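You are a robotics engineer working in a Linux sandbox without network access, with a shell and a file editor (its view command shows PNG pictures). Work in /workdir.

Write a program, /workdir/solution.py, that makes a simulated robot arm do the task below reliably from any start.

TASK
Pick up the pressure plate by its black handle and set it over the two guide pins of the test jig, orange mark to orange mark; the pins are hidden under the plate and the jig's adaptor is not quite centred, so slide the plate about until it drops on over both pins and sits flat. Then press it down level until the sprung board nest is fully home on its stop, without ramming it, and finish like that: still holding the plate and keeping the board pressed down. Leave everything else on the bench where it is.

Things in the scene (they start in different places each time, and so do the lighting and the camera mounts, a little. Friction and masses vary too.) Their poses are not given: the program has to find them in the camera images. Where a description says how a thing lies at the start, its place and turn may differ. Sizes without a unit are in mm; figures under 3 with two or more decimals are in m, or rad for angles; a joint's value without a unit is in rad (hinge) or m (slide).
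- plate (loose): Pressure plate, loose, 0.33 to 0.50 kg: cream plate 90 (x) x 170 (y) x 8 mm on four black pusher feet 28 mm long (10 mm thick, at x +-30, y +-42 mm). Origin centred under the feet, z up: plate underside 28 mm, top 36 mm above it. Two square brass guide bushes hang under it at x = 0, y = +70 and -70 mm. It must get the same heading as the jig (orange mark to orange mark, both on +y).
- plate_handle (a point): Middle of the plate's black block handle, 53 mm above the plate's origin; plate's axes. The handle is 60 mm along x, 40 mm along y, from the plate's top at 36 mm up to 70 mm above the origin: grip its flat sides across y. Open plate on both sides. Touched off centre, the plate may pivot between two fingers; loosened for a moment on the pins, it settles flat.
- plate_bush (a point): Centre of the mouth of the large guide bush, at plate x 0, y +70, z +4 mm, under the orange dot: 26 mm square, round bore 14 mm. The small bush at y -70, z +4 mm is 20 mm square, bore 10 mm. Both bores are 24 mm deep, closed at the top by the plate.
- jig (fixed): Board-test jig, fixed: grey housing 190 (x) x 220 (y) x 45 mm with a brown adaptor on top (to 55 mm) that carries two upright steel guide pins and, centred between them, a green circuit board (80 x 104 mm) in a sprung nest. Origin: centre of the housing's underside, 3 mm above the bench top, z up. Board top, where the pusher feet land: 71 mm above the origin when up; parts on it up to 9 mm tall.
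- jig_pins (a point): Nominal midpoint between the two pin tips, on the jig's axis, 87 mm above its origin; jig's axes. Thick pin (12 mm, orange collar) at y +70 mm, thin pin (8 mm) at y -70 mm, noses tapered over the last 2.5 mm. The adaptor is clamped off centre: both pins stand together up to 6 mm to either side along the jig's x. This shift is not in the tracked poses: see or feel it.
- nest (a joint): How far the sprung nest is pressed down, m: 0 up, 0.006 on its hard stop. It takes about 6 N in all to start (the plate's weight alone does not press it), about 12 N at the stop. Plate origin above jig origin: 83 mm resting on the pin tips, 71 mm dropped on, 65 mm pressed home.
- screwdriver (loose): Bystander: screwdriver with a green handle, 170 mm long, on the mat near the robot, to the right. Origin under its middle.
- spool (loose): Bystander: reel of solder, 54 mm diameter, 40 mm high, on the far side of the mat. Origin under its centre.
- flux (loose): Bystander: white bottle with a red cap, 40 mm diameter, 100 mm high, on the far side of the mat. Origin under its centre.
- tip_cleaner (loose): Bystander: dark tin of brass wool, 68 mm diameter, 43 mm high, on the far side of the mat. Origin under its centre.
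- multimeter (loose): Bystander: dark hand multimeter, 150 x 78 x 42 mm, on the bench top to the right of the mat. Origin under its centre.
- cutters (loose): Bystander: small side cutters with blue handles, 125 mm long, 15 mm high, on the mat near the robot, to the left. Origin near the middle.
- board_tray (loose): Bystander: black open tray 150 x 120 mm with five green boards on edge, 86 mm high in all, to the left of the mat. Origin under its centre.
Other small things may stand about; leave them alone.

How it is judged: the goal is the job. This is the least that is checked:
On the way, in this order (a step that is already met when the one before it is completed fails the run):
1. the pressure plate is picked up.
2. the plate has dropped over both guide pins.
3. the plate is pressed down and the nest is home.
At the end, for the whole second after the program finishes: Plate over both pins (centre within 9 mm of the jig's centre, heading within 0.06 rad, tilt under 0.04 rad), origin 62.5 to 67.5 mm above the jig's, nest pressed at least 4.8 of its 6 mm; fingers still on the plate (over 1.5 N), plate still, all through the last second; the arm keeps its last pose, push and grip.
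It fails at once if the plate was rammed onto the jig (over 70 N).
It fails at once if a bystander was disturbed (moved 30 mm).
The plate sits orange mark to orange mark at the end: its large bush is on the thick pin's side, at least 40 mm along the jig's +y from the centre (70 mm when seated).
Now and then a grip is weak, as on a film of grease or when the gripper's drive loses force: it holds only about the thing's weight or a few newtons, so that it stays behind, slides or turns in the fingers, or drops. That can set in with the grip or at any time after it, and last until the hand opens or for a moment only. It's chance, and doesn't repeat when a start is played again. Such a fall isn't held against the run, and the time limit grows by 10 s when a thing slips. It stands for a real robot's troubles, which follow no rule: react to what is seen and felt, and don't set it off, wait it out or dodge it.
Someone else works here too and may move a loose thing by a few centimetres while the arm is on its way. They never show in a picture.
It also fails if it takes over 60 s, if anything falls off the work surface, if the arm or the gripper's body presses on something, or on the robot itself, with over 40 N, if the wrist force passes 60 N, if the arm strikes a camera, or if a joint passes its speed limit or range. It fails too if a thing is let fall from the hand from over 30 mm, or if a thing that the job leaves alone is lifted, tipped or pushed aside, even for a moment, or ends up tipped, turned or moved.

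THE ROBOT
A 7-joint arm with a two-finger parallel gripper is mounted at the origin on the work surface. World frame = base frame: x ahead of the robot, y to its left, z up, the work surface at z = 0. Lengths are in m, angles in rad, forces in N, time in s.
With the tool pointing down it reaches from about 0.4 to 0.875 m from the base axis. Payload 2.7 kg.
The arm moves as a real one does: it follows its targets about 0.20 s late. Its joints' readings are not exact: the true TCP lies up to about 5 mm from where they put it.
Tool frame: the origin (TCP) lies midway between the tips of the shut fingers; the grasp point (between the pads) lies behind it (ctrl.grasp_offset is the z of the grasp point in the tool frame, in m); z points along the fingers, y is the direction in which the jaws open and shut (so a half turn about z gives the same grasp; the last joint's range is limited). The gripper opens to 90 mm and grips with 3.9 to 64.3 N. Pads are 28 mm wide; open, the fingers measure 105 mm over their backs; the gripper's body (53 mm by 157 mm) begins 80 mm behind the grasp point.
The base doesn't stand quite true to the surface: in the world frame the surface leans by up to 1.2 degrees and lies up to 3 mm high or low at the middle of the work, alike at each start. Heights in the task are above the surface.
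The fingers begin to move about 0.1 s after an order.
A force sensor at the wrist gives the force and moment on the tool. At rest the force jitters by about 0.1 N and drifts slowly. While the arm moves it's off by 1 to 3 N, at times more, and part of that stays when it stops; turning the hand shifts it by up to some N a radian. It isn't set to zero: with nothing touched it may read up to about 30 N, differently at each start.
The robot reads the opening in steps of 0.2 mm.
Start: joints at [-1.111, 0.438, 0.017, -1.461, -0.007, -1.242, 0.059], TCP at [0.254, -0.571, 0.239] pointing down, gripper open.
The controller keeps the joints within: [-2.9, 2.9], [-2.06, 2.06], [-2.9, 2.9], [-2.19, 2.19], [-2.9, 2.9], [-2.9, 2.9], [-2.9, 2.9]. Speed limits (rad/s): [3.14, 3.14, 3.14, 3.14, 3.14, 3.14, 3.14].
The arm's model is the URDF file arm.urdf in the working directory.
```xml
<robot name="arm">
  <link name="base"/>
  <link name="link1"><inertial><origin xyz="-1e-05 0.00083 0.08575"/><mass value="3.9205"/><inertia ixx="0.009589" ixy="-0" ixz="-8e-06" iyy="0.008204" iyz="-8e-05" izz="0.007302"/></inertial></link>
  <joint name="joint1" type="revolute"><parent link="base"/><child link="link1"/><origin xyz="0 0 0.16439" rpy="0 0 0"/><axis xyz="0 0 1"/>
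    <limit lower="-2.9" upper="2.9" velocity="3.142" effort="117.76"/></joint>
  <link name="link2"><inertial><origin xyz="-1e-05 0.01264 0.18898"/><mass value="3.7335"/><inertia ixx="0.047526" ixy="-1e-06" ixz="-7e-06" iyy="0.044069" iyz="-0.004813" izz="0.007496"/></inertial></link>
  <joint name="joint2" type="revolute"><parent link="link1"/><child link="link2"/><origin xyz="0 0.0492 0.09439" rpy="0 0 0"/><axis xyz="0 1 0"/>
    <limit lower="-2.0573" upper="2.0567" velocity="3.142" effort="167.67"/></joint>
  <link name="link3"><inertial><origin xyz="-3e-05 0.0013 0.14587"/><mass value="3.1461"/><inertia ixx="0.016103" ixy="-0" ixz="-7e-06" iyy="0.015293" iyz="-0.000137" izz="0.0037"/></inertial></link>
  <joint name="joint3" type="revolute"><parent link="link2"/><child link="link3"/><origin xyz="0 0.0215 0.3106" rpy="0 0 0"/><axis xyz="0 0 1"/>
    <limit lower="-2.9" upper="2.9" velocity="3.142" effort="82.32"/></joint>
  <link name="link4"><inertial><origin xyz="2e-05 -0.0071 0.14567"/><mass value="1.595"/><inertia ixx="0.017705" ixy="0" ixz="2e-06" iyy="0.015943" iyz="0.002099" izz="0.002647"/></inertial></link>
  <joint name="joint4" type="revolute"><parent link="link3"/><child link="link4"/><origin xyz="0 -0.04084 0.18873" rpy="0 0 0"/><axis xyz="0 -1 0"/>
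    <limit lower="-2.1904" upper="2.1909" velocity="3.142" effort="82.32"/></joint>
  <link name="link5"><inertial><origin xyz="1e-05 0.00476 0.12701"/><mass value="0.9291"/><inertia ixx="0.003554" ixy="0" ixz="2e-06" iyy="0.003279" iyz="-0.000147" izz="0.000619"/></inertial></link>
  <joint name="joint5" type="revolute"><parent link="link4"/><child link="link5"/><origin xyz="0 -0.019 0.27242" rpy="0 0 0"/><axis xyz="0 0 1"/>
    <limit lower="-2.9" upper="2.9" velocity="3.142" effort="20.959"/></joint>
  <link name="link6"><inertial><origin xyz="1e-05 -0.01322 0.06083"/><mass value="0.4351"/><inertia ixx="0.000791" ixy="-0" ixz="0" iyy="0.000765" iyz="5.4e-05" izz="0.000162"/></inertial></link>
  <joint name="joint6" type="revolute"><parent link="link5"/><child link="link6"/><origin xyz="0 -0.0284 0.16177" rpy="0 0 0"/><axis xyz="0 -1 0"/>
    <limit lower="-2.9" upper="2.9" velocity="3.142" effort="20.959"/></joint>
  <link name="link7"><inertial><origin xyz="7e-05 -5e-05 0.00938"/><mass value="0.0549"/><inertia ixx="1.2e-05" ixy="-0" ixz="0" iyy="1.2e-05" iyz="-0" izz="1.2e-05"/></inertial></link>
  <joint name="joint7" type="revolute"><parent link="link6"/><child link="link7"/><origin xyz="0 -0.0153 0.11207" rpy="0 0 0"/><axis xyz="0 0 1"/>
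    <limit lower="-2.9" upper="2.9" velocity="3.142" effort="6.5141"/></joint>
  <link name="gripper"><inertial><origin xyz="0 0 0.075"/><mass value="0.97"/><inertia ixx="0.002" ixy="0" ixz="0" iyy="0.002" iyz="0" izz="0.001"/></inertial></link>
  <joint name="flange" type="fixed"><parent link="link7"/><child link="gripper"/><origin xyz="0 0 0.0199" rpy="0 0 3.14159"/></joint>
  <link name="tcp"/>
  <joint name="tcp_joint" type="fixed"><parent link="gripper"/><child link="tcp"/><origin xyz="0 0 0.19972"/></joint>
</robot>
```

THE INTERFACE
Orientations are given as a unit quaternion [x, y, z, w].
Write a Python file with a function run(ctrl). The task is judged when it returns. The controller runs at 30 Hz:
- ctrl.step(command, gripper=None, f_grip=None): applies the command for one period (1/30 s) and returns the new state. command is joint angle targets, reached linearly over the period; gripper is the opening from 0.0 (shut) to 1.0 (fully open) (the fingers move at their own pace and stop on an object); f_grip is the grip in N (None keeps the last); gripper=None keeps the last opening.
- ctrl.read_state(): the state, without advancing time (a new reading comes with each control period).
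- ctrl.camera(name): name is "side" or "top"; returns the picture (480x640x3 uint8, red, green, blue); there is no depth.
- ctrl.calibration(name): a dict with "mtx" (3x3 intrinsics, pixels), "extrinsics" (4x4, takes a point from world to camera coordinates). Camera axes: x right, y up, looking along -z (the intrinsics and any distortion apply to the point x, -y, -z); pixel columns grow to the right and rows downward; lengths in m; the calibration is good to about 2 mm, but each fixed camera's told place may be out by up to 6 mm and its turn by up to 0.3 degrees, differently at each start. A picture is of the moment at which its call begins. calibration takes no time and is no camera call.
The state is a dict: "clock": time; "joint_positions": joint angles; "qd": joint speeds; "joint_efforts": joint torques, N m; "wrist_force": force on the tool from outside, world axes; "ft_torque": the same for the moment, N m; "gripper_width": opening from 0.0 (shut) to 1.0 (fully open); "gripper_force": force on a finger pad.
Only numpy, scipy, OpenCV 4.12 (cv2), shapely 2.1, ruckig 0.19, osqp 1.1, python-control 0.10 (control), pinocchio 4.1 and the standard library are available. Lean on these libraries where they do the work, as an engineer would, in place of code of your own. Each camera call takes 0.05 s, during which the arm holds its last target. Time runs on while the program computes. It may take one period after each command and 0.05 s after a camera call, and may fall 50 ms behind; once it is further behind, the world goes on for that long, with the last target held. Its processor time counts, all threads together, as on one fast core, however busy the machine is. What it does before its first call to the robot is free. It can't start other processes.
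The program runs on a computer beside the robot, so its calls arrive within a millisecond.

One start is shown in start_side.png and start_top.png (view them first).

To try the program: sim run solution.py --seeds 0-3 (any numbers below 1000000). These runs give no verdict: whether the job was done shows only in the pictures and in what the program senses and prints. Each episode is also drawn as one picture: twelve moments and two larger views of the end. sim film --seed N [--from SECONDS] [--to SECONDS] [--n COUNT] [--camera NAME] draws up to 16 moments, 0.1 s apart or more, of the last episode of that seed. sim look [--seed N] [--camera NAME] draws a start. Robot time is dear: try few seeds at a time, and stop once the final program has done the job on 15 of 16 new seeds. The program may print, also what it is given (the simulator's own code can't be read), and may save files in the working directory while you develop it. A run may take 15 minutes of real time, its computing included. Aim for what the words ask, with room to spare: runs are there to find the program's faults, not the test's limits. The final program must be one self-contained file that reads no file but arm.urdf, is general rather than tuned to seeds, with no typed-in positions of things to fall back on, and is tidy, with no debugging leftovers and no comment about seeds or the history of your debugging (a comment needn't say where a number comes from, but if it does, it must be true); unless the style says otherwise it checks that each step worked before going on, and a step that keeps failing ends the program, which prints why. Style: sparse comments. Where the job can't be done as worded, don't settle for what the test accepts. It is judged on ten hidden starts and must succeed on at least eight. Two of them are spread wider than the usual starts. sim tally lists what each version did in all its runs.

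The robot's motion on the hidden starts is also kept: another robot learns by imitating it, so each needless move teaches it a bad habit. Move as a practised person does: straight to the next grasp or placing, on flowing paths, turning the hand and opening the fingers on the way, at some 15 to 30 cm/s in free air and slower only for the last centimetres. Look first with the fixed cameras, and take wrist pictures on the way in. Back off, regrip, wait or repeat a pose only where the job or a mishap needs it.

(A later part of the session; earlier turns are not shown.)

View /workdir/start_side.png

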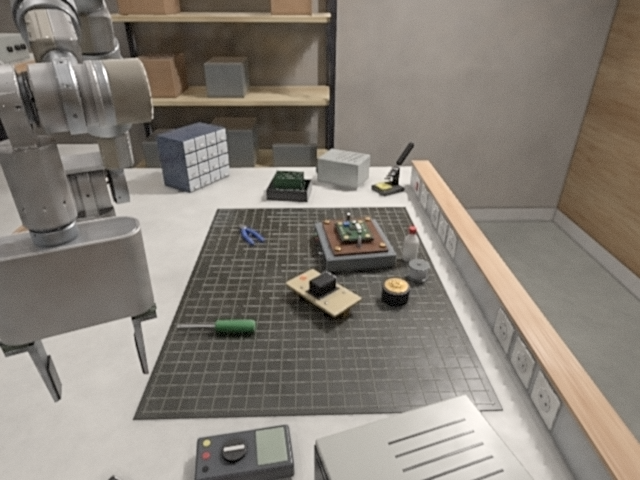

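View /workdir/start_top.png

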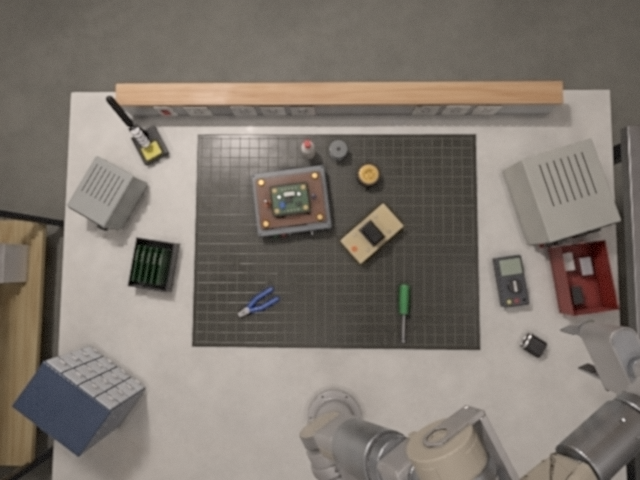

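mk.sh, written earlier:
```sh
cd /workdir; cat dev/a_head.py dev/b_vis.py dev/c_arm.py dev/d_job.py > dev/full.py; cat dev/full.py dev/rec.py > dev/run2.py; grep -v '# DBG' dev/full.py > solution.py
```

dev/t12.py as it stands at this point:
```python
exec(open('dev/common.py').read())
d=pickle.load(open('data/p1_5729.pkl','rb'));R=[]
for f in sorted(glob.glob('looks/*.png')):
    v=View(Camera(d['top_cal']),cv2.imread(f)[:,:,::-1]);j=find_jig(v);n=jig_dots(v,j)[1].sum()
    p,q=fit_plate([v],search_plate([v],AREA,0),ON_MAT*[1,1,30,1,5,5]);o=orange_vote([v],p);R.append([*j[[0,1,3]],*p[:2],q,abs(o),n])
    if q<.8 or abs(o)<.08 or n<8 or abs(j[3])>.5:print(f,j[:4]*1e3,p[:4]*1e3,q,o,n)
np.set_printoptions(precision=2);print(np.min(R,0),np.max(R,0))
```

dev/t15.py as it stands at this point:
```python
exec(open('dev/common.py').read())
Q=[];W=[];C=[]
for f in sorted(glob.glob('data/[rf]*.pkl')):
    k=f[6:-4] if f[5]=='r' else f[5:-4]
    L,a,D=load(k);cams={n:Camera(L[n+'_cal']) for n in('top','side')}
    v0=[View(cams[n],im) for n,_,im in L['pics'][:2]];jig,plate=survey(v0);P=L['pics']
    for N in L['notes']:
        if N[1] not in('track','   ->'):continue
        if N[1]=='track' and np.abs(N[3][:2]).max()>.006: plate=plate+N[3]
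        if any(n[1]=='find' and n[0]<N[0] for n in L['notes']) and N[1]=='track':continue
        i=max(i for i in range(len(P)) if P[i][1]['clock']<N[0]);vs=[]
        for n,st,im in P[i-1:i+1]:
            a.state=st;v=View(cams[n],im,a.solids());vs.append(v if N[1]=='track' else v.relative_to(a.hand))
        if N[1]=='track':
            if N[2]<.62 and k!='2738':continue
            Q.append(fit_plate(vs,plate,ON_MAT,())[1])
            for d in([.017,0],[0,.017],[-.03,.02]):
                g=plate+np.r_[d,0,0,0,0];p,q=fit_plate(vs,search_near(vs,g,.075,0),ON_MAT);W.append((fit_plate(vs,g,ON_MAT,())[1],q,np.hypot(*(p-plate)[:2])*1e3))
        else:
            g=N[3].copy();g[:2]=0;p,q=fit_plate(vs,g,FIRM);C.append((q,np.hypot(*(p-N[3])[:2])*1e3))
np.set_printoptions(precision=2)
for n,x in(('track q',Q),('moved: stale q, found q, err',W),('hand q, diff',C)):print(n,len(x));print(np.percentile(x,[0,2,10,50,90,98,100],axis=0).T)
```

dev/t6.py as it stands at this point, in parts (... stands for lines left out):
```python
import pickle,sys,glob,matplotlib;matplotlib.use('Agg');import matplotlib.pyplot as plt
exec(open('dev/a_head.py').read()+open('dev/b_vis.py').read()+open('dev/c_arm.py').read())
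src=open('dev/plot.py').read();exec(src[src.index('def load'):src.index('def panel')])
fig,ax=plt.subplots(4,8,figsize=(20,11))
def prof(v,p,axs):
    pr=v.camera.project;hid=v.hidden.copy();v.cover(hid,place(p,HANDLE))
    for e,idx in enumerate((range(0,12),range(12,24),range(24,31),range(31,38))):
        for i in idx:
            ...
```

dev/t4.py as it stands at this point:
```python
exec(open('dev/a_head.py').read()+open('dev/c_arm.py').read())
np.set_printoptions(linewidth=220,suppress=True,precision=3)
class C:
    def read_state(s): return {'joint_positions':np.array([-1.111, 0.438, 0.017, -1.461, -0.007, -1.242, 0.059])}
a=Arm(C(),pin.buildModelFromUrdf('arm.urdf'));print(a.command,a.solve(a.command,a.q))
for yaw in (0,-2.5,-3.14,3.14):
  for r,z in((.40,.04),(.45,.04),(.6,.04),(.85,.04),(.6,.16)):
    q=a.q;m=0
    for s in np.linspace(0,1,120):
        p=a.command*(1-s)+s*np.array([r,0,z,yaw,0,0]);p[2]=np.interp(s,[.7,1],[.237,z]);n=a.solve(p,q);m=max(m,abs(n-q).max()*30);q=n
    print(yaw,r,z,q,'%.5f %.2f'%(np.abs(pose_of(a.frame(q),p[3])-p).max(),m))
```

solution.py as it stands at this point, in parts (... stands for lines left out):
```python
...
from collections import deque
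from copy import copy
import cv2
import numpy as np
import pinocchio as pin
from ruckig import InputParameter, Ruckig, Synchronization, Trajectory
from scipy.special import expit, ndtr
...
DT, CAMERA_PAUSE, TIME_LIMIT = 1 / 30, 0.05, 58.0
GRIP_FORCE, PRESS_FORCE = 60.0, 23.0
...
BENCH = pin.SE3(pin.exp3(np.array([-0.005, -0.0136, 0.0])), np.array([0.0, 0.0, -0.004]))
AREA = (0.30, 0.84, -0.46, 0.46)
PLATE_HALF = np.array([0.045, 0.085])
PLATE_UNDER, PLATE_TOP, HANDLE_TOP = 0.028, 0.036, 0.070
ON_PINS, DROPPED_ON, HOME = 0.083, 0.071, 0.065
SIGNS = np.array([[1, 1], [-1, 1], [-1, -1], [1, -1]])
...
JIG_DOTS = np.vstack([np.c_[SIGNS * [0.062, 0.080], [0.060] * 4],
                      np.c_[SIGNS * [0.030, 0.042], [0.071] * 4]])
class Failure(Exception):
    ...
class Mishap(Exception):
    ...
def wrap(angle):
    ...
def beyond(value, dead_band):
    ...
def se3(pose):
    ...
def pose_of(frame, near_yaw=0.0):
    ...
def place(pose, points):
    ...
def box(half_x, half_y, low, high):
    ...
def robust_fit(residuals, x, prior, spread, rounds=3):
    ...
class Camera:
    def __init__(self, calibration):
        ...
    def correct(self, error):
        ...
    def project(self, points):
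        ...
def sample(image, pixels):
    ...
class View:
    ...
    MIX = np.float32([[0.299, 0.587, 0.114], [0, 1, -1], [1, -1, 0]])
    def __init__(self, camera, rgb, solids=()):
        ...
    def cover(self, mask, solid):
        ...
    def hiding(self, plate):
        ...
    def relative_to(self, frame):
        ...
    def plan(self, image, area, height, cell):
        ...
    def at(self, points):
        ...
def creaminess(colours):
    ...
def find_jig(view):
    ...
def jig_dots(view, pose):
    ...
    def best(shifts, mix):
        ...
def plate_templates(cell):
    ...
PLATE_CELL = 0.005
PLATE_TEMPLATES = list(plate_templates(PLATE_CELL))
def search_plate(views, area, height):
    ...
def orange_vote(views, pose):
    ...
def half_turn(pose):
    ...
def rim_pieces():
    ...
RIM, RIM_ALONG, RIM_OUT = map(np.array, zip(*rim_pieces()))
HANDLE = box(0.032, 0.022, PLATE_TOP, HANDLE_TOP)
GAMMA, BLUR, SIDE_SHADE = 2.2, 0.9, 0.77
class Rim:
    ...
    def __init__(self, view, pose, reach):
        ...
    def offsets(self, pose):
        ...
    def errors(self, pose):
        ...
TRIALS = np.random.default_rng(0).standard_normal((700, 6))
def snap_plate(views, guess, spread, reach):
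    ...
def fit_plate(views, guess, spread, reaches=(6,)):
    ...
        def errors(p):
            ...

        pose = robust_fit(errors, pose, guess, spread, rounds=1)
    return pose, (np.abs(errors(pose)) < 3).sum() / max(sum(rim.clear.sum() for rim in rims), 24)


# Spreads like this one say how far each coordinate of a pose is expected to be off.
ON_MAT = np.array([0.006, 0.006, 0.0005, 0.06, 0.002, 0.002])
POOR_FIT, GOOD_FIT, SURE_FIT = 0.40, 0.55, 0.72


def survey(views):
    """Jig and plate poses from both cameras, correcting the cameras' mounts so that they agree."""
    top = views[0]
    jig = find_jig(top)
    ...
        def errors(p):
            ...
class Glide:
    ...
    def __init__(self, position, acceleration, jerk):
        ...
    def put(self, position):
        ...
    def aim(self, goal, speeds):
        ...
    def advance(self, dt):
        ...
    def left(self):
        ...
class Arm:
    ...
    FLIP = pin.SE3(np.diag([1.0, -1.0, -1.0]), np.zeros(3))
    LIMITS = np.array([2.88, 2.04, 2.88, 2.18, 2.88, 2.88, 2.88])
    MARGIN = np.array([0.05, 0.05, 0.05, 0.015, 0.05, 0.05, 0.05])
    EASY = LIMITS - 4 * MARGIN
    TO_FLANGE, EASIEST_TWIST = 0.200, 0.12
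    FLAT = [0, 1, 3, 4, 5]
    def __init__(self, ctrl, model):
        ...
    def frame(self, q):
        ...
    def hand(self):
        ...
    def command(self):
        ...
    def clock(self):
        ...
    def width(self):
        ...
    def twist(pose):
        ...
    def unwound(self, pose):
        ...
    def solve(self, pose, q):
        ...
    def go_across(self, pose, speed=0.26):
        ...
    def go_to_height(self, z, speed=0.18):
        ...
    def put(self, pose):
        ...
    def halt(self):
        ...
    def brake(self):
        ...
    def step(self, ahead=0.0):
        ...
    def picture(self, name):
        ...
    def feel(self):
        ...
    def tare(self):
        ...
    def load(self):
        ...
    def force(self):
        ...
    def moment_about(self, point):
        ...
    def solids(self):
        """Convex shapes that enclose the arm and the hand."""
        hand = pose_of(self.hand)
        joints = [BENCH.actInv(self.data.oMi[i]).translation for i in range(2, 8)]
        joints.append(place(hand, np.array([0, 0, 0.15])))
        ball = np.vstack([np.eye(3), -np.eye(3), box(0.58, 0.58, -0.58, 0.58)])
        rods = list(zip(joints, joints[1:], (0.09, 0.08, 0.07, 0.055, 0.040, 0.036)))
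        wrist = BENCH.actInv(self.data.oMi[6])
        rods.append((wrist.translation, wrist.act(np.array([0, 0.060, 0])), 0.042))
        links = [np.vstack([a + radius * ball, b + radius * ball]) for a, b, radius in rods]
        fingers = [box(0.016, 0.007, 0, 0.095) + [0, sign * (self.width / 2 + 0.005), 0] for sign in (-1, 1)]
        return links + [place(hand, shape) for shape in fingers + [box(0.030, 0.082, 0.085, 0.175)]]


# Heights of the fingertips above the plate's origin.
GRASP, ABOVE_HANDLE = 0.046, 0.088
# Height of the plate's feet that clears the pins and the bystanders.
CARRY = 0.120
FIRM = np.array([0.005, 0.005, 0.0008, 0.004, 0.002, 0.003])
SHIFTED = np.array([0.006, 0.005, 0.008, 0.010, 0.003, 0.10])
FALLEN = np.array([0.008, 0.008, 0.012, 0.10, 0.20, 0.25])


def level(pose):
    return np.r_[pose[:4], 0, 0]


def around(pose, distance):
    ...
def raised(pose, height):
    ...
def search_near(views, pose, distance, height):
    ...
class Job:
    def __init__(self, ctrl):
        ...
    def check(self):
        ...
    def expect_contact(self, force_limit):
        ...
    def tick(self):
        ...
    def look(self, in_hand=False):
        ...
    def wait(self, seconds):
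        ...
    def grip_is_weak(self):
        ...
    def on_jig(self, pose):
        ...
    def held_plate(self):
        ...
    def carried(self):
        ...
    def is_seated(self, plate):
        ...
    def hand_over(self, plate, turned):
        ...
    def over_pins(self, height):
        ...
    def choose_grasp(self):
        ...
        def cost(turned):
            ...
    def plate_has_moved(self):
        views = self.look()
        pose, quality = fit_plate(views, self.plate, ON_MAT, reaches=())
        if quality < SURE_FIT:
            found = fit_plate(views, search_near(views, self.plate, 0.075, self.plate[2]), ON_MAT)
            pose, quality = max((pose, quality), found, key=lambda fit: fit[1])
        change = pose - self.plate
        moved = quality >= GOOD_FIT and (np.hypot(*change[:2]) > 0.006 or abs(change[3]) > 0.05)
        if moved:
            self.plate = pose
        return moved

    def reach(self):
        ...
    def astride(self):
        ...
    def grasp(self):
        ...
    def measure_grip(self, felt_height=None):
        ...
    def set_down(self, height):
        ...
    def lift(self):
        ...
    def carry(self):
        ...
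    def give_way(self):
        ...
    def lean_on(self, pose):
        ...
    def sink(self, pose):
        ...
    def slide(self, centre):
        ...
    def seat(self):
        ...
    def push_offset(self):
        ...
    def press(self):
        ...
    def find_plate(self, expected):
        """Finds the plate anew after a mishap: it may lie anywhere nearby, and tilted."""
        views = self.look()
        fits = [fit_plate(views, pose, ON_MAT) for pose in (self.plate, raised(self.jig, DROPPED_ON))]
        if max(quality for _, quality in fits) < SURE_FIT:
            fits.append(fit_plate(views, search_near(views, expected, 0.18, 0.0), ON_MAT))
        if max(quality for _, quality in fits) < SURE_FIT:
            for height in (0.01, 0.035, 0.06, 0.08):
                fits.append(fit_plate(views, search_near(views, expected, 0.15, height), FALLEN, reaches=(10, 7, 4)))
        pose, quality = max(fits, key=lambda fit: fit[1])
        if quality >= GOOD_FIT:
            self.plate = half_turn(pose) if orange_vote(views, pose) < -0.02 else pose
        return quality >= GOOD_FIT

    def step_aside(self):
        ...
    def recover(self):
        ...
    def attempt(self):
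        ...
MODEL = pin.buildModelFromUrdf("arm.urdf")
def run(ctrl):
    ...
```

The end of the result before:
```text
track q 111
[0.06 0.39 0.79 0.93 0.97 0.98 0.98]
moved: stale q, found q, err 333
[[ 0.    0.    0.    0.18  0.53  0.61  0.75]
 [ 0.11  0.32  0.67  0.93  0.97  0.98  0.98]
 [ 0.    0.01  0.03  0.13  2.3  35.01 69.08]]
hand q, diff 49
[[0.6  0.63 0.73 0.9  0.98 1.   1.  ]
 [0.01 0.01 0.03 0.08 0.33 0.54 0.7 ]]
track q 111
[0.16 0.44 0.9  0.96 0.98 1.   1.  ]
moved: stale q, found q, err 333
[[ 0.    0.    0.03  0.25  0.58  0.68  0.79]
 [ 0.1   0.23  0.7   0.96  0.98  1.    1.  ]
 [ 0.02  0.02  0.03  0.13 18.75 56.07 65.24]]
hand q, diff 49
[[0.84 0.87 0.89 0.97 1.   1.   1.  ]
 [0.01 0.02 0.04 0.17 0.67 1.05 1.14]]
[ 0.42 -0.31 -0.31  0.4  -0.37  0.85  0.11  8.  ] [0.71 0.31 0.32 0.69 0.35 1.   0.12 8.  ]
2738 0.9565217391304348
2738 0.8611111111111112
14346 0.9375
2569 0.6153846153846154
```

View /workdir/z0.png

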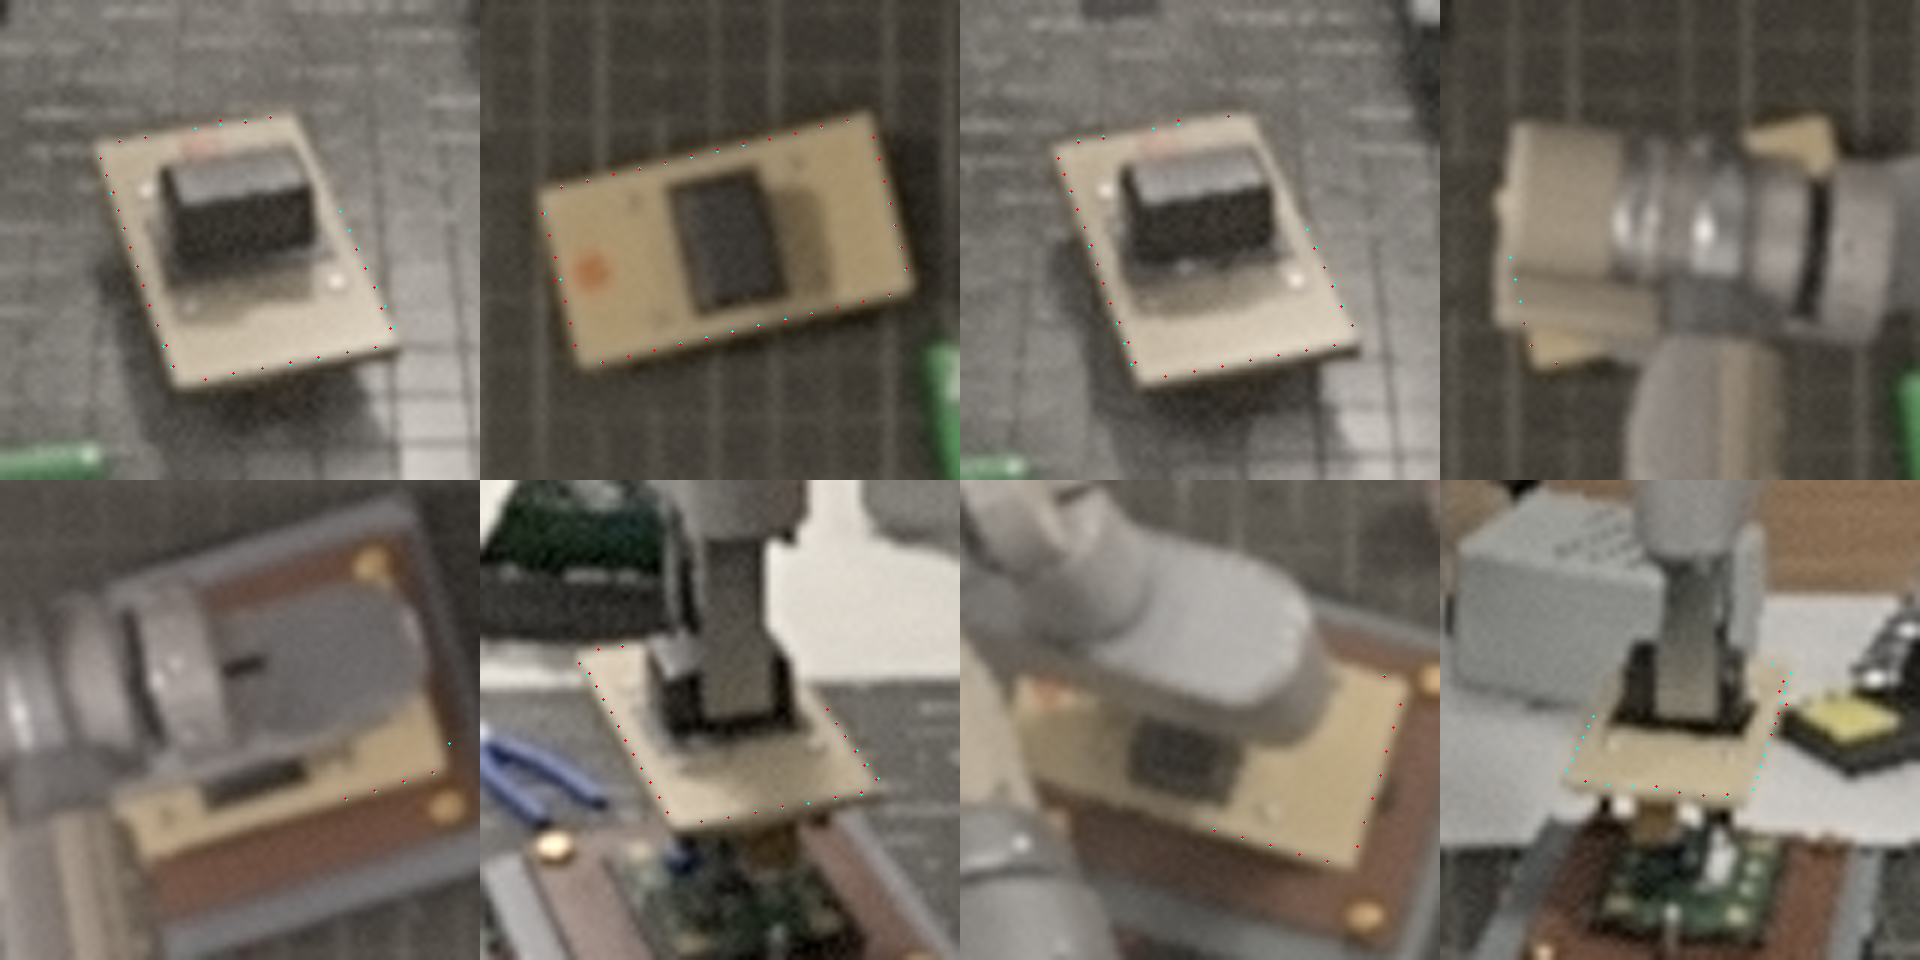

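```bash
cd /workdir; cat > dev/t16.py <<'E'
exec(open('dev/common.py').read())
rng=np.random.default_rng(0);R=[];T=[];tt=[]
for f in sorted(glob.glob('data/[rf]*.pkl')):
    k=f[6:-4] if f[5]=='r' else f[5:-4]
    L,a,D=load(k);cams={n:Camera(L[n+'_cal']) for n in('top','side')}
    v0=[View(cams[n],im) for n,_,im in L['pics'][:2]];jig,plate=survey(v0);P=L['pics']
    for N in L['notes']:
        if N[1]!='track' or any(n[1]=='find' and n[0]<N[0] for n in L['notes']):continue
        if np.abs(N[3][:2]).max()>.006: plate=plate+N[3]
        i=max(i for i in range(len(P)) if P[i][1]['clock']<N[0]);vs=[]
        for n,st,im in P[i-1:i+1]: a.state=st;vs.append(View(cams[n],im,a.solids()))
        true,q0=fit_plate(vs,plate,ON_MAT,(3,))
        if q0<.7: print('low',k,N[0],q0);continue
        for _ in range(3):
            an=rng.uniform(0,7);g=true+np.r_[rng.uniform(.012,.05)*np.array([np.cos(an),np.sin(an)]),0,rng.normal()*.06,0,0]
            s=search_near(vs,g,.075,0);A=fit_plate(vs,s,ON_MAT);t=time.process_time();B=fit_plate(vs,g,ON_MAT*[4,4,1,1.5,1,1],(18,5));tt.append(time.process_time()-t)
            e=lambda p:np.hypot(*(p-true)[:2])*1e3
            R.append((e(s),e(A[0]),A[1],e(B[0]),B[1],fit_plate(vs,g,ON_MAT,())[1],e(max(A,B,key=lambda x:x[1])[0])))
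            if R[-1][1]>4 and len(T)<12 and _==0:
                print(k,N[0],np.array(R[-1]))
                for v in vs:T.append(cv2.resize(np.dstack([creaminess(v.plan(v.image,around(true,.19),.036,.002))*255]*2+[v.plan(v.hidden,around(true,.19),.036,.002)*150]).astype(np.uint8),(380,380)))
R=np.array(R);print(len(R),'fail A,B,both',(R[:,[1,3,6]]>4).sum(0),'max q of wrong',R[R[:,1]>4,2].max(initial=0),R[R[:,3]>4,4].max(initial=0),'stale',np.sort(R[:,5])[-8:]*100,np.mean(tt))
T+=[T[0]*0]*12;cv2.imwrite('z0.png',np.vstack([np.hstack(T[i:i+4]) for i in range(0,12,4)]))
E
OMP_NUM_THREADS=1 python dev/t16.py
```

View /workdir/z0.png

```text
f4459 3.7833 [27.4 12.3  0.7  0.   0.9  0.1  0. ]
f4459 4.15 [25.9  8.4  0.8  0.1  0.9  0.1  0.1]
f4658 4.5167 [33.  18.   0.3  0.   1.   0.1  0. ]
low f6169 3.55 0.3333333333333333
low f6317 3.85 0.5333333333333333
f7139 3.4833 [31.4 28.6  0.5  0.2  1.   0.1  0.2]
low 1609 3.6833 0.4090909090909091
1672 3.65 [45.2 42.5  0.7  0.1  0.9  0.1  0.1]
1672 4.3167 [27.1 15.6  0.8  0.1  1.   0.2  0.1]
low 3792 3.7833 0.4473684210526316
low 427 2.75 0.5365853658536586
low 5217 1.9167 0.5285714285714286
324 fail A,B,both [34  3  0] max q of wrong 0.8431372549019608 0.5882352941176471 stale [61.4 62.7 63.6 63.6 65.4 67.9 71.4 74.1] 0.028536795549382758
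```

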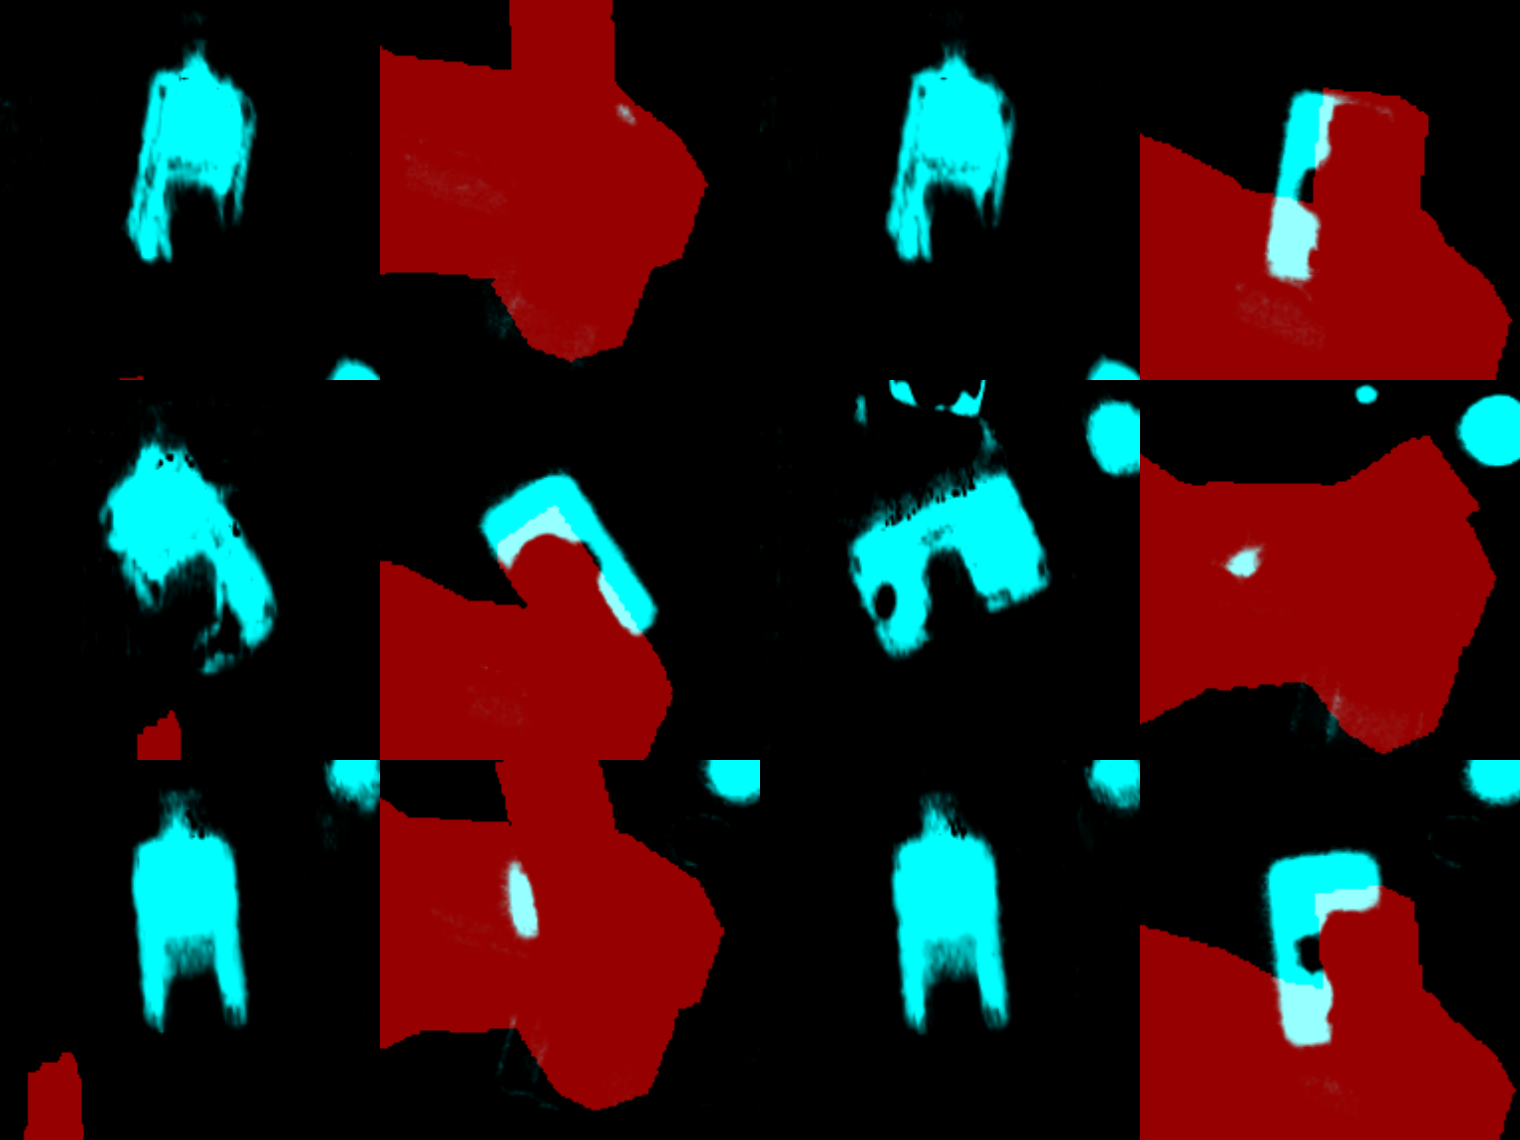

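```bash
cd /workdir; python - <<'E'
def rep(a,b):
    global s
    assert s.count(a)==1,a
    s=s.replace(a,b)
s=open('dev/d_job.py').read()
rep('''            found = fit_plate(views, search_near(views, self.plate, 0.075, self.plate[2]), ON_MAT)
            pose, quality = max((pose, quality), found, key=lambda fit: fit[1])
''','''            for guess in (self.plate, search_near(views, self.plate, 0.075, self.plate[2])):
                found, found_quality = fit_plate(views, guess, MOVED, reaches=(18, 5))
                if found_quality > quality + 0.05:
                    pose, quality = found, found_quality
                self.tick()
''')
rep("FALLEN = np.array([0.008, 0.008,","MOVED = np.array([0.024, 0.024, 0.0005, 0.09, 0.002, 0.002])\nFALLEN = np.array([0.010, 0.014,")
rep("search_near(views, expected, 0.18, 0.0), ON_MAT))","search_near(views, expected, 0.18, 0.0), MOVED, reaches=(18, 5)))")
rep('''        if max(quality for _, quality in fits) < SURE_FIT:
            for height in (0.01, 0.035, 0.06, 0.08):
                fits.append(fit_plate(views, search_near(views, expected, 0.15, height), FALLEN, reaches=(10, 7, 4)))
''','''        if max(quality for _, quality in fits) < SURE_FIT:
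            for height in (0.01, 0.035, 0.06, 0.08):
                fits.append(fit_plate(views, search_near(views, expected, 0.15, height), FALLEN, reaches=(12, 7, 4)))
''')
open('dev/d_job.py','w').write(s)
s=open('dev/b_vis.py').read();rep("0.40, 0.55, 0.72","0.40, 0.55, 0.82");open('dev/b_vis.py','w').write(s)
s=open('dev/c_arm.py').read();rep("np.array([0, 0.060, 0])","np.array([0, 0.068, 0])");open('dev/c_arm.py','w').write(s)
E
sh dev/mk.sh
cat > dev/t17.py <<'E'
exec(open('dev/common.py').read())
LOG={'notes':[]}
for f in sorted(glob.glob('data/[rf]*.pkl')):
    k=f[6:-4] if f[5]=='r' else f[5:-4]
    L,a,D=load(k);cams={n:Camera(L[n+'_cal']) for n in('top','side')}
    jig,plate=survey([View(cams[n],im) for n,_,im in L['pics'][:2]]);P=L['pics']
    for N in L['notes']:
        if N[1]!='find':continue
        i=max(i for i in range(len(P)) if P[i][1]['clock']<N[0]+.01);vs=[]
        for n,st,im in P[i-1:i+1]: a.state=st;vs.append(View(cams[n],im,a.solids()))
        j=Job.__new__(Job);j.arm=a;j.jig=jig;j.plate=plate;j.look=lambda:vs
        ok=j.find_plate(N[3]*[1,1,1,1,0,0]+[.02,-.04,0,.2,0,0]);print(k,ok,'%.2f'%LOG['notes'][-1][2],N[3]*1e3,(j.plate-N[3])*1e3)
E
python dev/t17.py; grep -n -e DBG -e LOG solution.py; awk 'length>120' solution.py | wc -l; python -m pyflakes solution.py 2>&1 | head; sim run solution.py --seeds 1000-1007 | grep -v drawn
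```

```text
f2726 True 0.92 [554.2 196.4  60.1 -29.  314.3 -30. ] [   1.3   -1.8  -12.9   -4.7 -150.1  -18.4]
f3688 True 0.95 [ 538.4 -249.4   -0.6  839.2   -0.1    0.2] [ 0.  -0.1  0.  -0.5 -1.1  0.5]
f4459 True 0.93 [622.1 319.3  -0.6 180.1   0.6  -0.1] [-0.1  0.   0.   0.8  0.5  0.4]
f4459 True 1.00 [ 588.8 -216.9   71.2 -194.7   -0.8    0.1] [ 0.   0.1 -0.  -0.1 -0.7 -0.5]
f4459 True 1.00 [ 589.7 -216.2   71.3 -190.8   -1.5    0.2] [ 0.   0.1 -0.  -0.  -0.  -0.5]
f7139 True 0.85 [ 600.2  -96.1   62.3  249.3 -154.9   -5.9] [ 0.3 -0.3  0.4  3.5 -6.9 -6.6]
f8646 True 0.93 [ 557.3   87.    71.1 -277.    -0.7   -0.5] [-0.2 -0.  -0.2 -1.4  0.4  0.9]
f8646 True 1.00 [ 557.    85.8   70.7 -277.8   -0.6   -1.2] [-0.1 -0.   0.1 -1.5  0.9  1.5]
1609 True 0.98 [ 421.1  260.2   -0.4 2920.6    0.3    0.3] [-0.1 -0.1  0.   2.6  0.  -0.7]
1672 True 1.00 [628.2 261.9  -0.3 -93.9   0.1  -0.6] [ 0.4 -0.7  0.2  0.9 -1.1 -0.2]
2569 True 0.86 [ 661.3  251.8   69.  -263.3    2.4    0.3] [ 1.   2.3  2.1 -0.1 -0.8 -0.5]
0
seed 1000: ran (14.6 s)
  peaks (forces smoothed over 0.04 s; joint_speed as a share of its limit): {'wrist_N': 23.26, 'joint_speed': 0.19}; upsets: ['plate was moved 30 mm at 3.5 s']
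  printed:
    Done: the plate is over both pins and held home with 25 N.
seed 1001: ran (12.37 s)
  peaks (forces smoothed over 0.04 s; joint_speed as a share of its limit): {'wrist_N': 22.99, 'joint_speed': 0.32}; upsets: ['plate was moved 31 mm at 2.2 s']
  printed:
    Done: the plate is over both pins and held home with 24 N.
seed 1002: ran (14.79 s, 0.06 s of it while the program computed)
  peaks (forces smoothed over 0.04 s; joint_speed as a share of its limit): {'wrist_N': 27.82, 'joint_speed': 0.36}
  printed:
    Done: the plate is over both pins and held home with 27 N.
seed 1003: ran (13.53 s)
  peaks (forces smoothed over 0.04 s; joint_speed as a share of its limit): {'wrist_N': 30.77, 'joint_speed': 0.39}; upsets: ['plate was moved 34 mm at 2.4 s']
  printed:
    Done: the plate is over both pins and held home with 35 N.
seed 1004: ran (12.5 s)
  peaks (forces smoothed over 0.04 s; joint_speed as a share of its limit): {'wrist_N': 22.4, 'joint_speed': 0.55}; upsets: ['plate was moved 32 mm at 2.4 s']
  printed:
    Done: the plate is over both pins and held home with 26 N.
seed 1005: ran (12.43 s)
  peaks (forces smoothed over 0.04 s; joint_speed as a share of its limit): {'wrist_N': 28.57, 'joint_speed': 0.31}
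  printed:
    Done: the plate is over both pins and held home with 32 N.
seed 1006: ran (13.37 s)
  peaks (forces smoothed over 0.04 s; joint_speed as a share of its limit): {'wrist_N': 21.29, 'joint_speed': 0.31}; upsets: ['plate was moved 27 mm at 3.3 s']
  printed:
    Done: the plate is over both pins and held home with 24 N.
seed 1007: ran (13.07 s)
  peaks (forces smoothed over 0.04 s; joint_speed as a share of its limit): {'wrist_N': 18.68, 'joint_speed': 0.35}; upsets: ['plate was moved 19 mm at 3.2 s']
  printed:
    Done: the plate is over both pins and held home with 22 N.
8 run
```

```bash
cd /workdir; sim run solution.py --seeds 1008-1015 | grep -v drawn; python - <<'E'
import cv2,glob,numpy as np
T=[]
for s in range(1000,1016):
    im=cv2.imread(sorted(glob.glob(f'pics/film_*_{s}.png'))[-1])
    t=cv2.resize(im[675+130:675+380,600+220:600+470],None,fx=2,fy=2,interpolation=cv2.INTER_CUBIC);cv2.putText(t,str(s),(5,25),0,.8,(0,255,255),2);T.append(t)
cv2.imwrite('z0.png',np.vstack([np.hstack(T[i:i+4]) for i in range(0,16,4)]))
E
sim film --seed 1002 --from 7 --to 14.7 --n 12
```

View /workdir/z0.png

```text
seed 1008: ran (13.97 s)
  peaks (forces smoothed over 0.04 s; joint_speed as a share of its limit): {'wrist_N': 23.74, 'joint_speed': 0.21}; upsets: ['plate was moved 19 mm at 3.7 s']
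  printed:
    Done: the plate is over both pins and held home with 26 N.
seed 1009: ran (14.1 s)
  peaks (forces smoothed over 0.04 s; joint_speed as a share of its limit): {'wrist_N': 29.12, 'joint_speed': 0.34}; upsets: ['plate was moved 32 mm at 2.2 s']
  printed:
    Done: the plate is over both pins and held home with 32 N.
seed 1010: ran (14.13 s)
  peaks (forces smoothed over 0.04 s; joint_speed as a share of its limit): {'wrist_N': 21.01, 'joint_speed': 0.19}
  printed:
    Done: the plate is over both pins and held home with 23 N.
seed 1011: ran (12.87 s)
  peaks (forces smoothed over 0.04 s; joint_speed as a share of its limit): {'wrist_N': 23.61, 'joint_speed': 0.57}; upsets: ['plate was moved 32 mm at 2.5 s']
  printed:
    Done: the plate is over both pins and held home with 26 N.
seed 1012: ran (12.77 s)
  peaks (forces smoothed over 0.04 s; joint_speed as a share of its limit): {'wrist_N': 23.03, 'joint_speed': 0.42}
  printed:
    Done: the plate is over both pins and held home with 26 N.
seed 1013: ran (12.77 s)
  peaks (forces smoothed over 0.04 s; joint_speed as a share of its limit): {'wrist_N': 21.46, 'joint_speed': 0.54}; upsets: ['plate was moved 30 mm at 2.3 s']
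  printed:
    Done: the plate is over both pins and held home with 23 N.
seed 1014: ran (12.93 s)
  peaks (forces smoothed over 0.04 s; joint_speed as a share of its limit): {'wrist_N': 20.1, 'joint_speed': 0.2}
  printed:
    Done: the plate is over both pins and held home with 24 N.
seed 1015: ran (13.77 s)
  peaks (forces smoothed over 0.04 s; joint_speed as a share of its limit): {'wrist_N': 22.71, 'joint_speed': 0.32}; upsets: ['plate was moved 29 mm at 3.2 s']
  printed:
    Done: the plate is over both pins and held home with 26 N.
8 run
picture: /workdir/pics/part_0_1002.png
```

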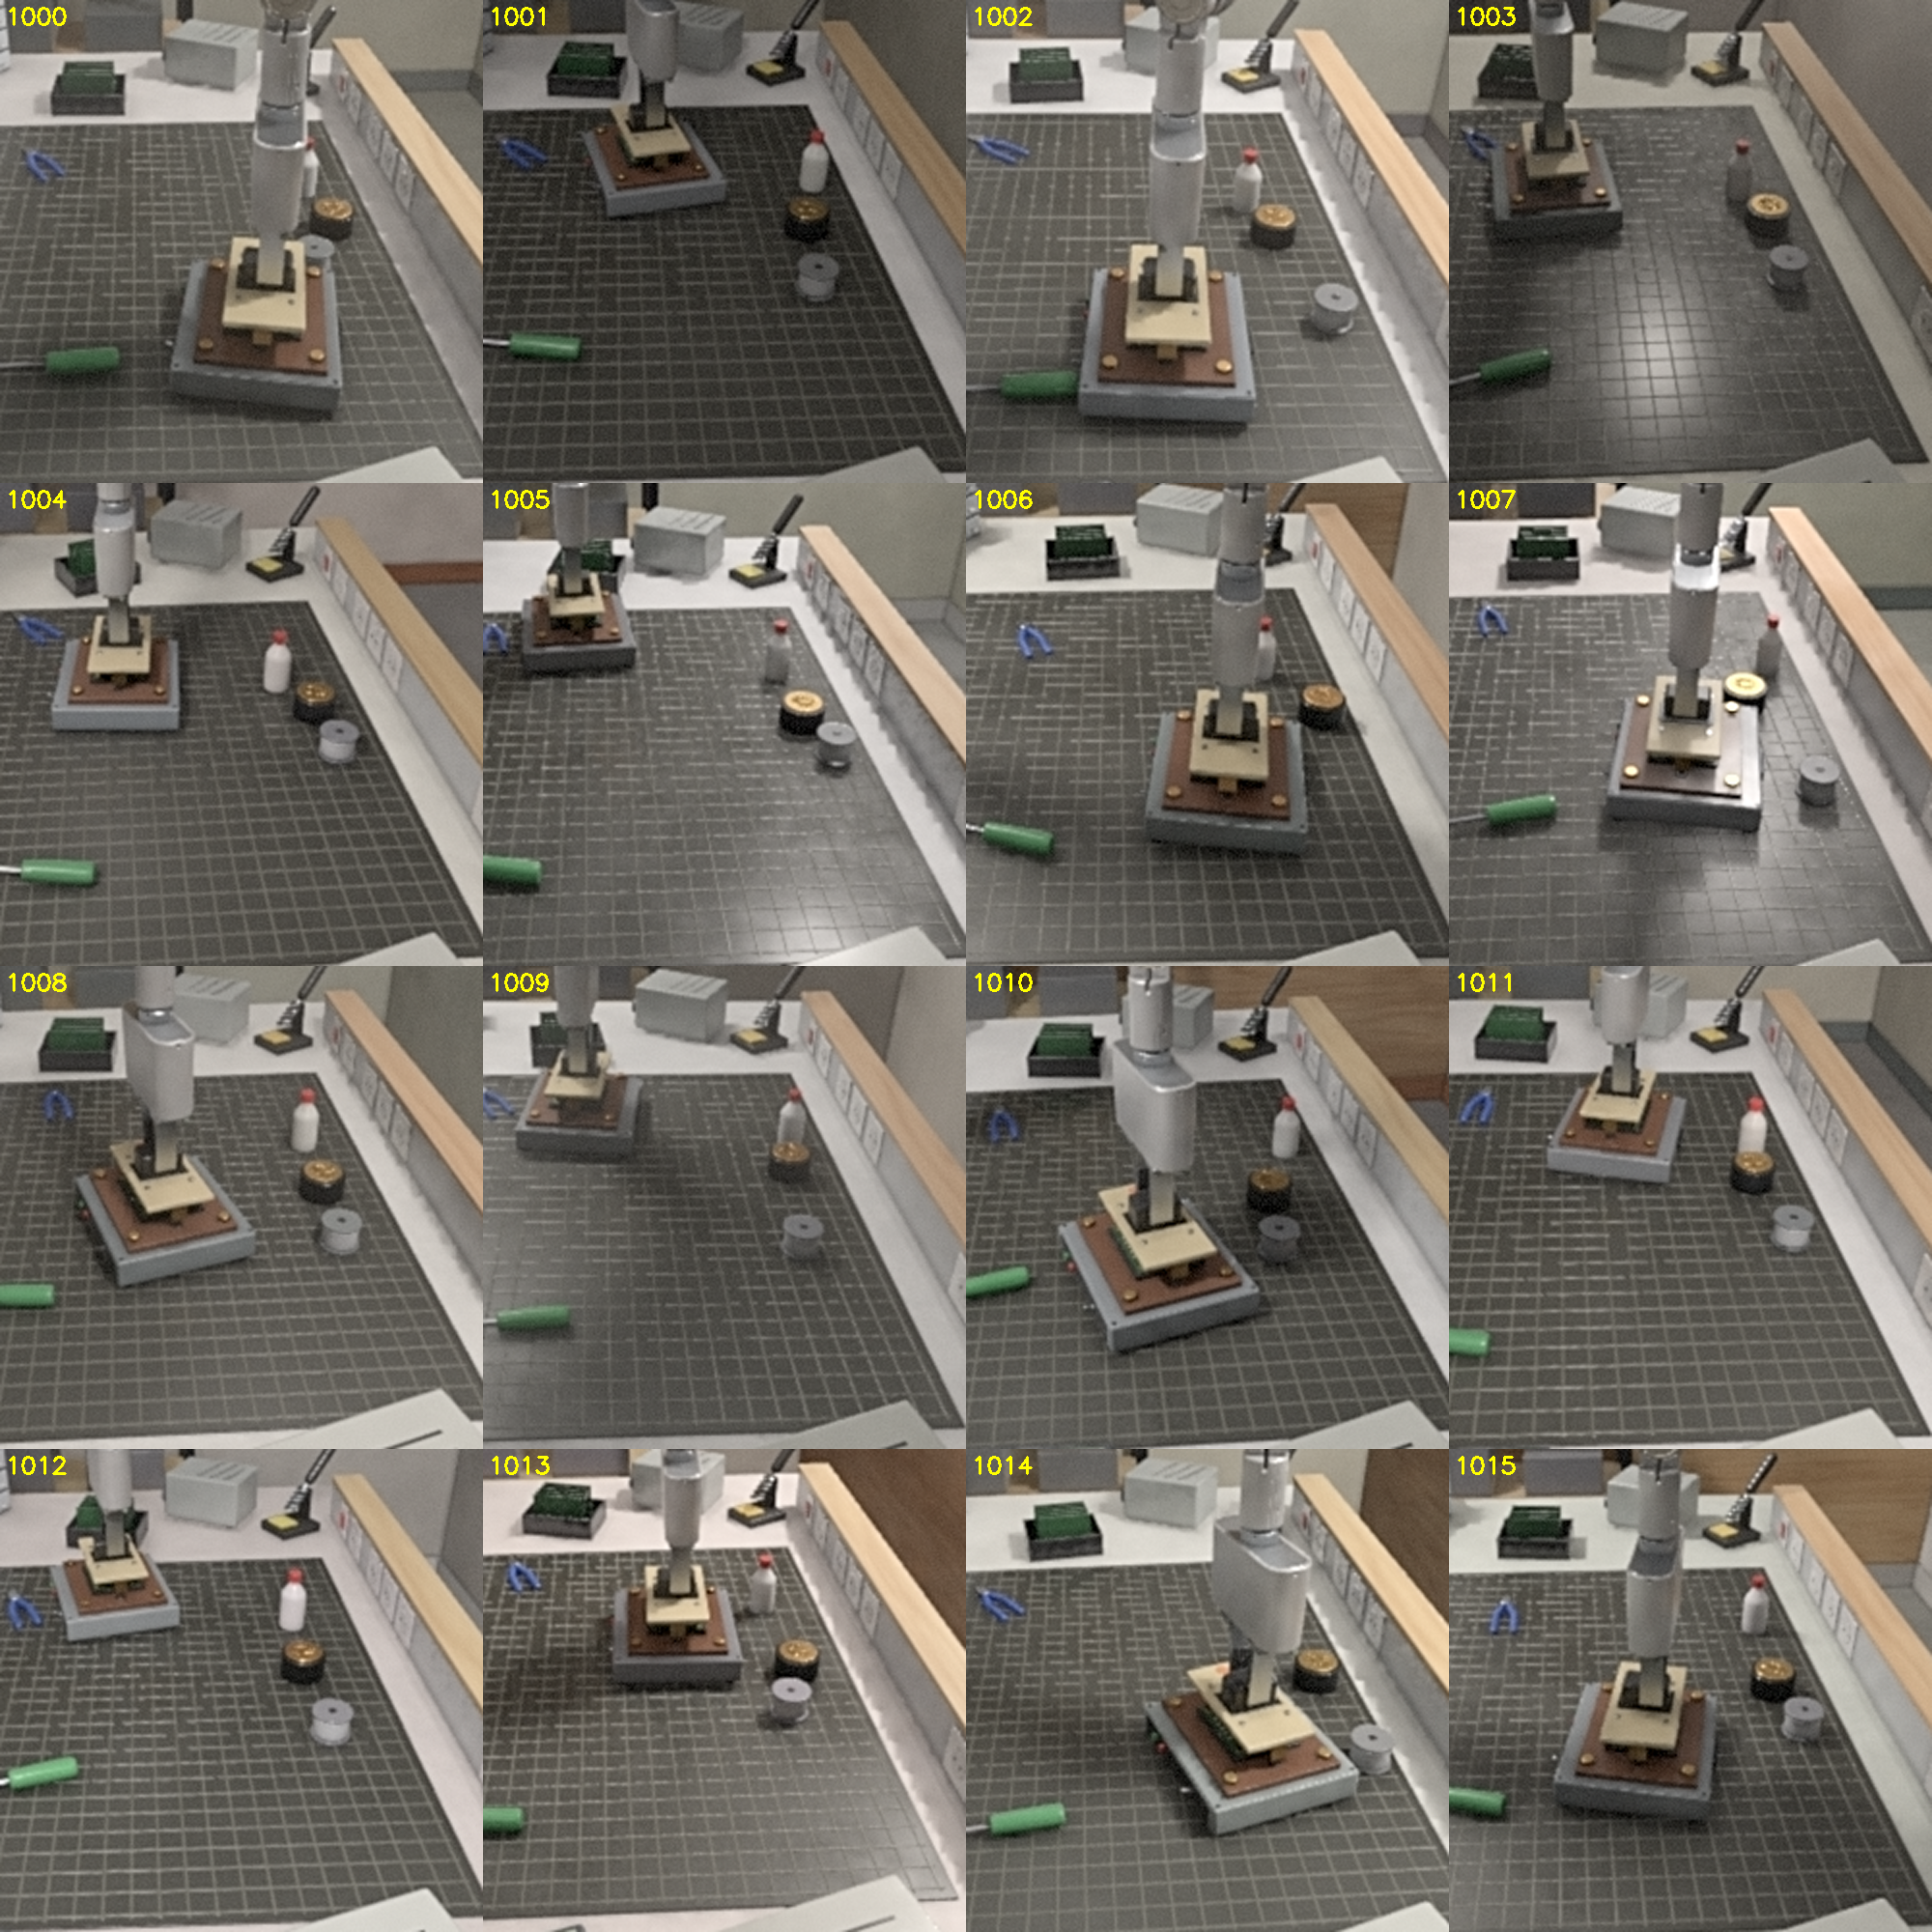

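View /workdir/pics/part_0_1002.png

```bash
cd /workdir; sim tally | cut -c1-220; grep -n -i -e seed -e debug -e 'open(' solution.py; grep -n '#' solution.py
```

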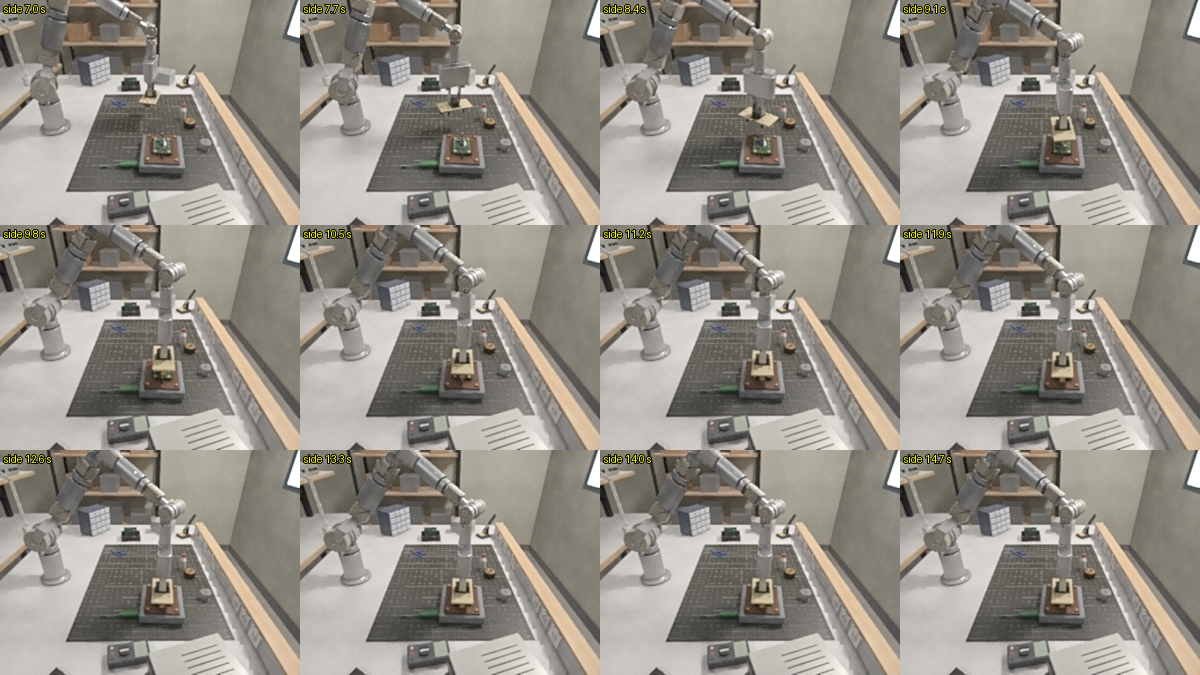

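```text
version 1, dev/probe.py: 4 runs, on seeds 0-3; peak wrist force 0 N, highest fall 0 mm, largest shift of a thing to be left alone 0 mm
version 2, dev/probe.py: 12 runs, on seeds 10-21; peak wrist force 0 N, highest fall 0 mm, largest shift of a thing to be left alone 0 mm
version 3, dev/run1.py: 3 runs, on seeds 0-2; peak wrist force 11 N, highest fall 0 mm, largest shift of a thing to be left alone 0 mm
version 4, dev/run2.py: 4 runs, on seeds 0-3; peak wrist force 27 N, highest fall 0 mm, largest shift of a thing to be left alone 0 mm
version 5, dev/run2.py: 6 runs, on seeds 10-15; peak wrist force 36 N, highest fall 1 mm, largest shift of a thing to be left alone 0 mm
version 6, dev/runA.py: 3 runs, on seeds 16-18; peak wrist force 27 N, highest fall 0 mm, largest shift of a thing to be left alone 0 mm
version 7, dev/runA.py: 4 runs, on seeds 17-20; peak wrist force 39 N, highest fall 0 mm, largest shift of a thing to be left alone 0 mm
version 8, dev/runC.py: 5 runs, on seeds 10-14; peak wrist force 37 N, highest fall 91 mm, largest shift of a thing to be left alone 0 mm
version 9, dev/runD.py: 3 runs, on seeds 10-12; peak wrist force 44 N, highest fall 1 mm, largest shift of a thing to be left alone 0 mm
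version 10, dev/run2.py: 4 runs, on seeds 135,156,172,216; peak wrist force 29 N, highest fall 0 mm, largest shift of a thing to be left alone 0 mm
version 11, solution.py as it stands: 16 runs, on seeds 1000-1015; peak wrist force 31 N, highest fall 0 mm, largest shift of a thing to be left alone 0 mm
18:# The bench in the robot's base frame: lean about x and y, and the mat's height under the base.
26:# Brass screws on the adaptor and pads on the board; they shift together with the pins.
164:    # The orange collar and the board's blue part both lie on the +y side.
344:# Spreads like this one say how far each coordinate of a pose is expected to be off.
401:        # Rounded, because the planner cannot time moves that are mere numerical dust.
490:        # Swinging the elbow out makes up what the last joint lacks of a half turn.
558:# Heights of the fingertips above the plate's origin.
560:# Height of the plate's feet that clears the pins and the bystanders.
592:        # The plate's pose in the hand: as last seen, and as it was when gripped.
724:        # A plate on the jig cannot slide to the middle of the jaws, so the hand must give way.
752:        # Tilt is hard to see, so a shift in the fingers is believed only on good evidence.
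```

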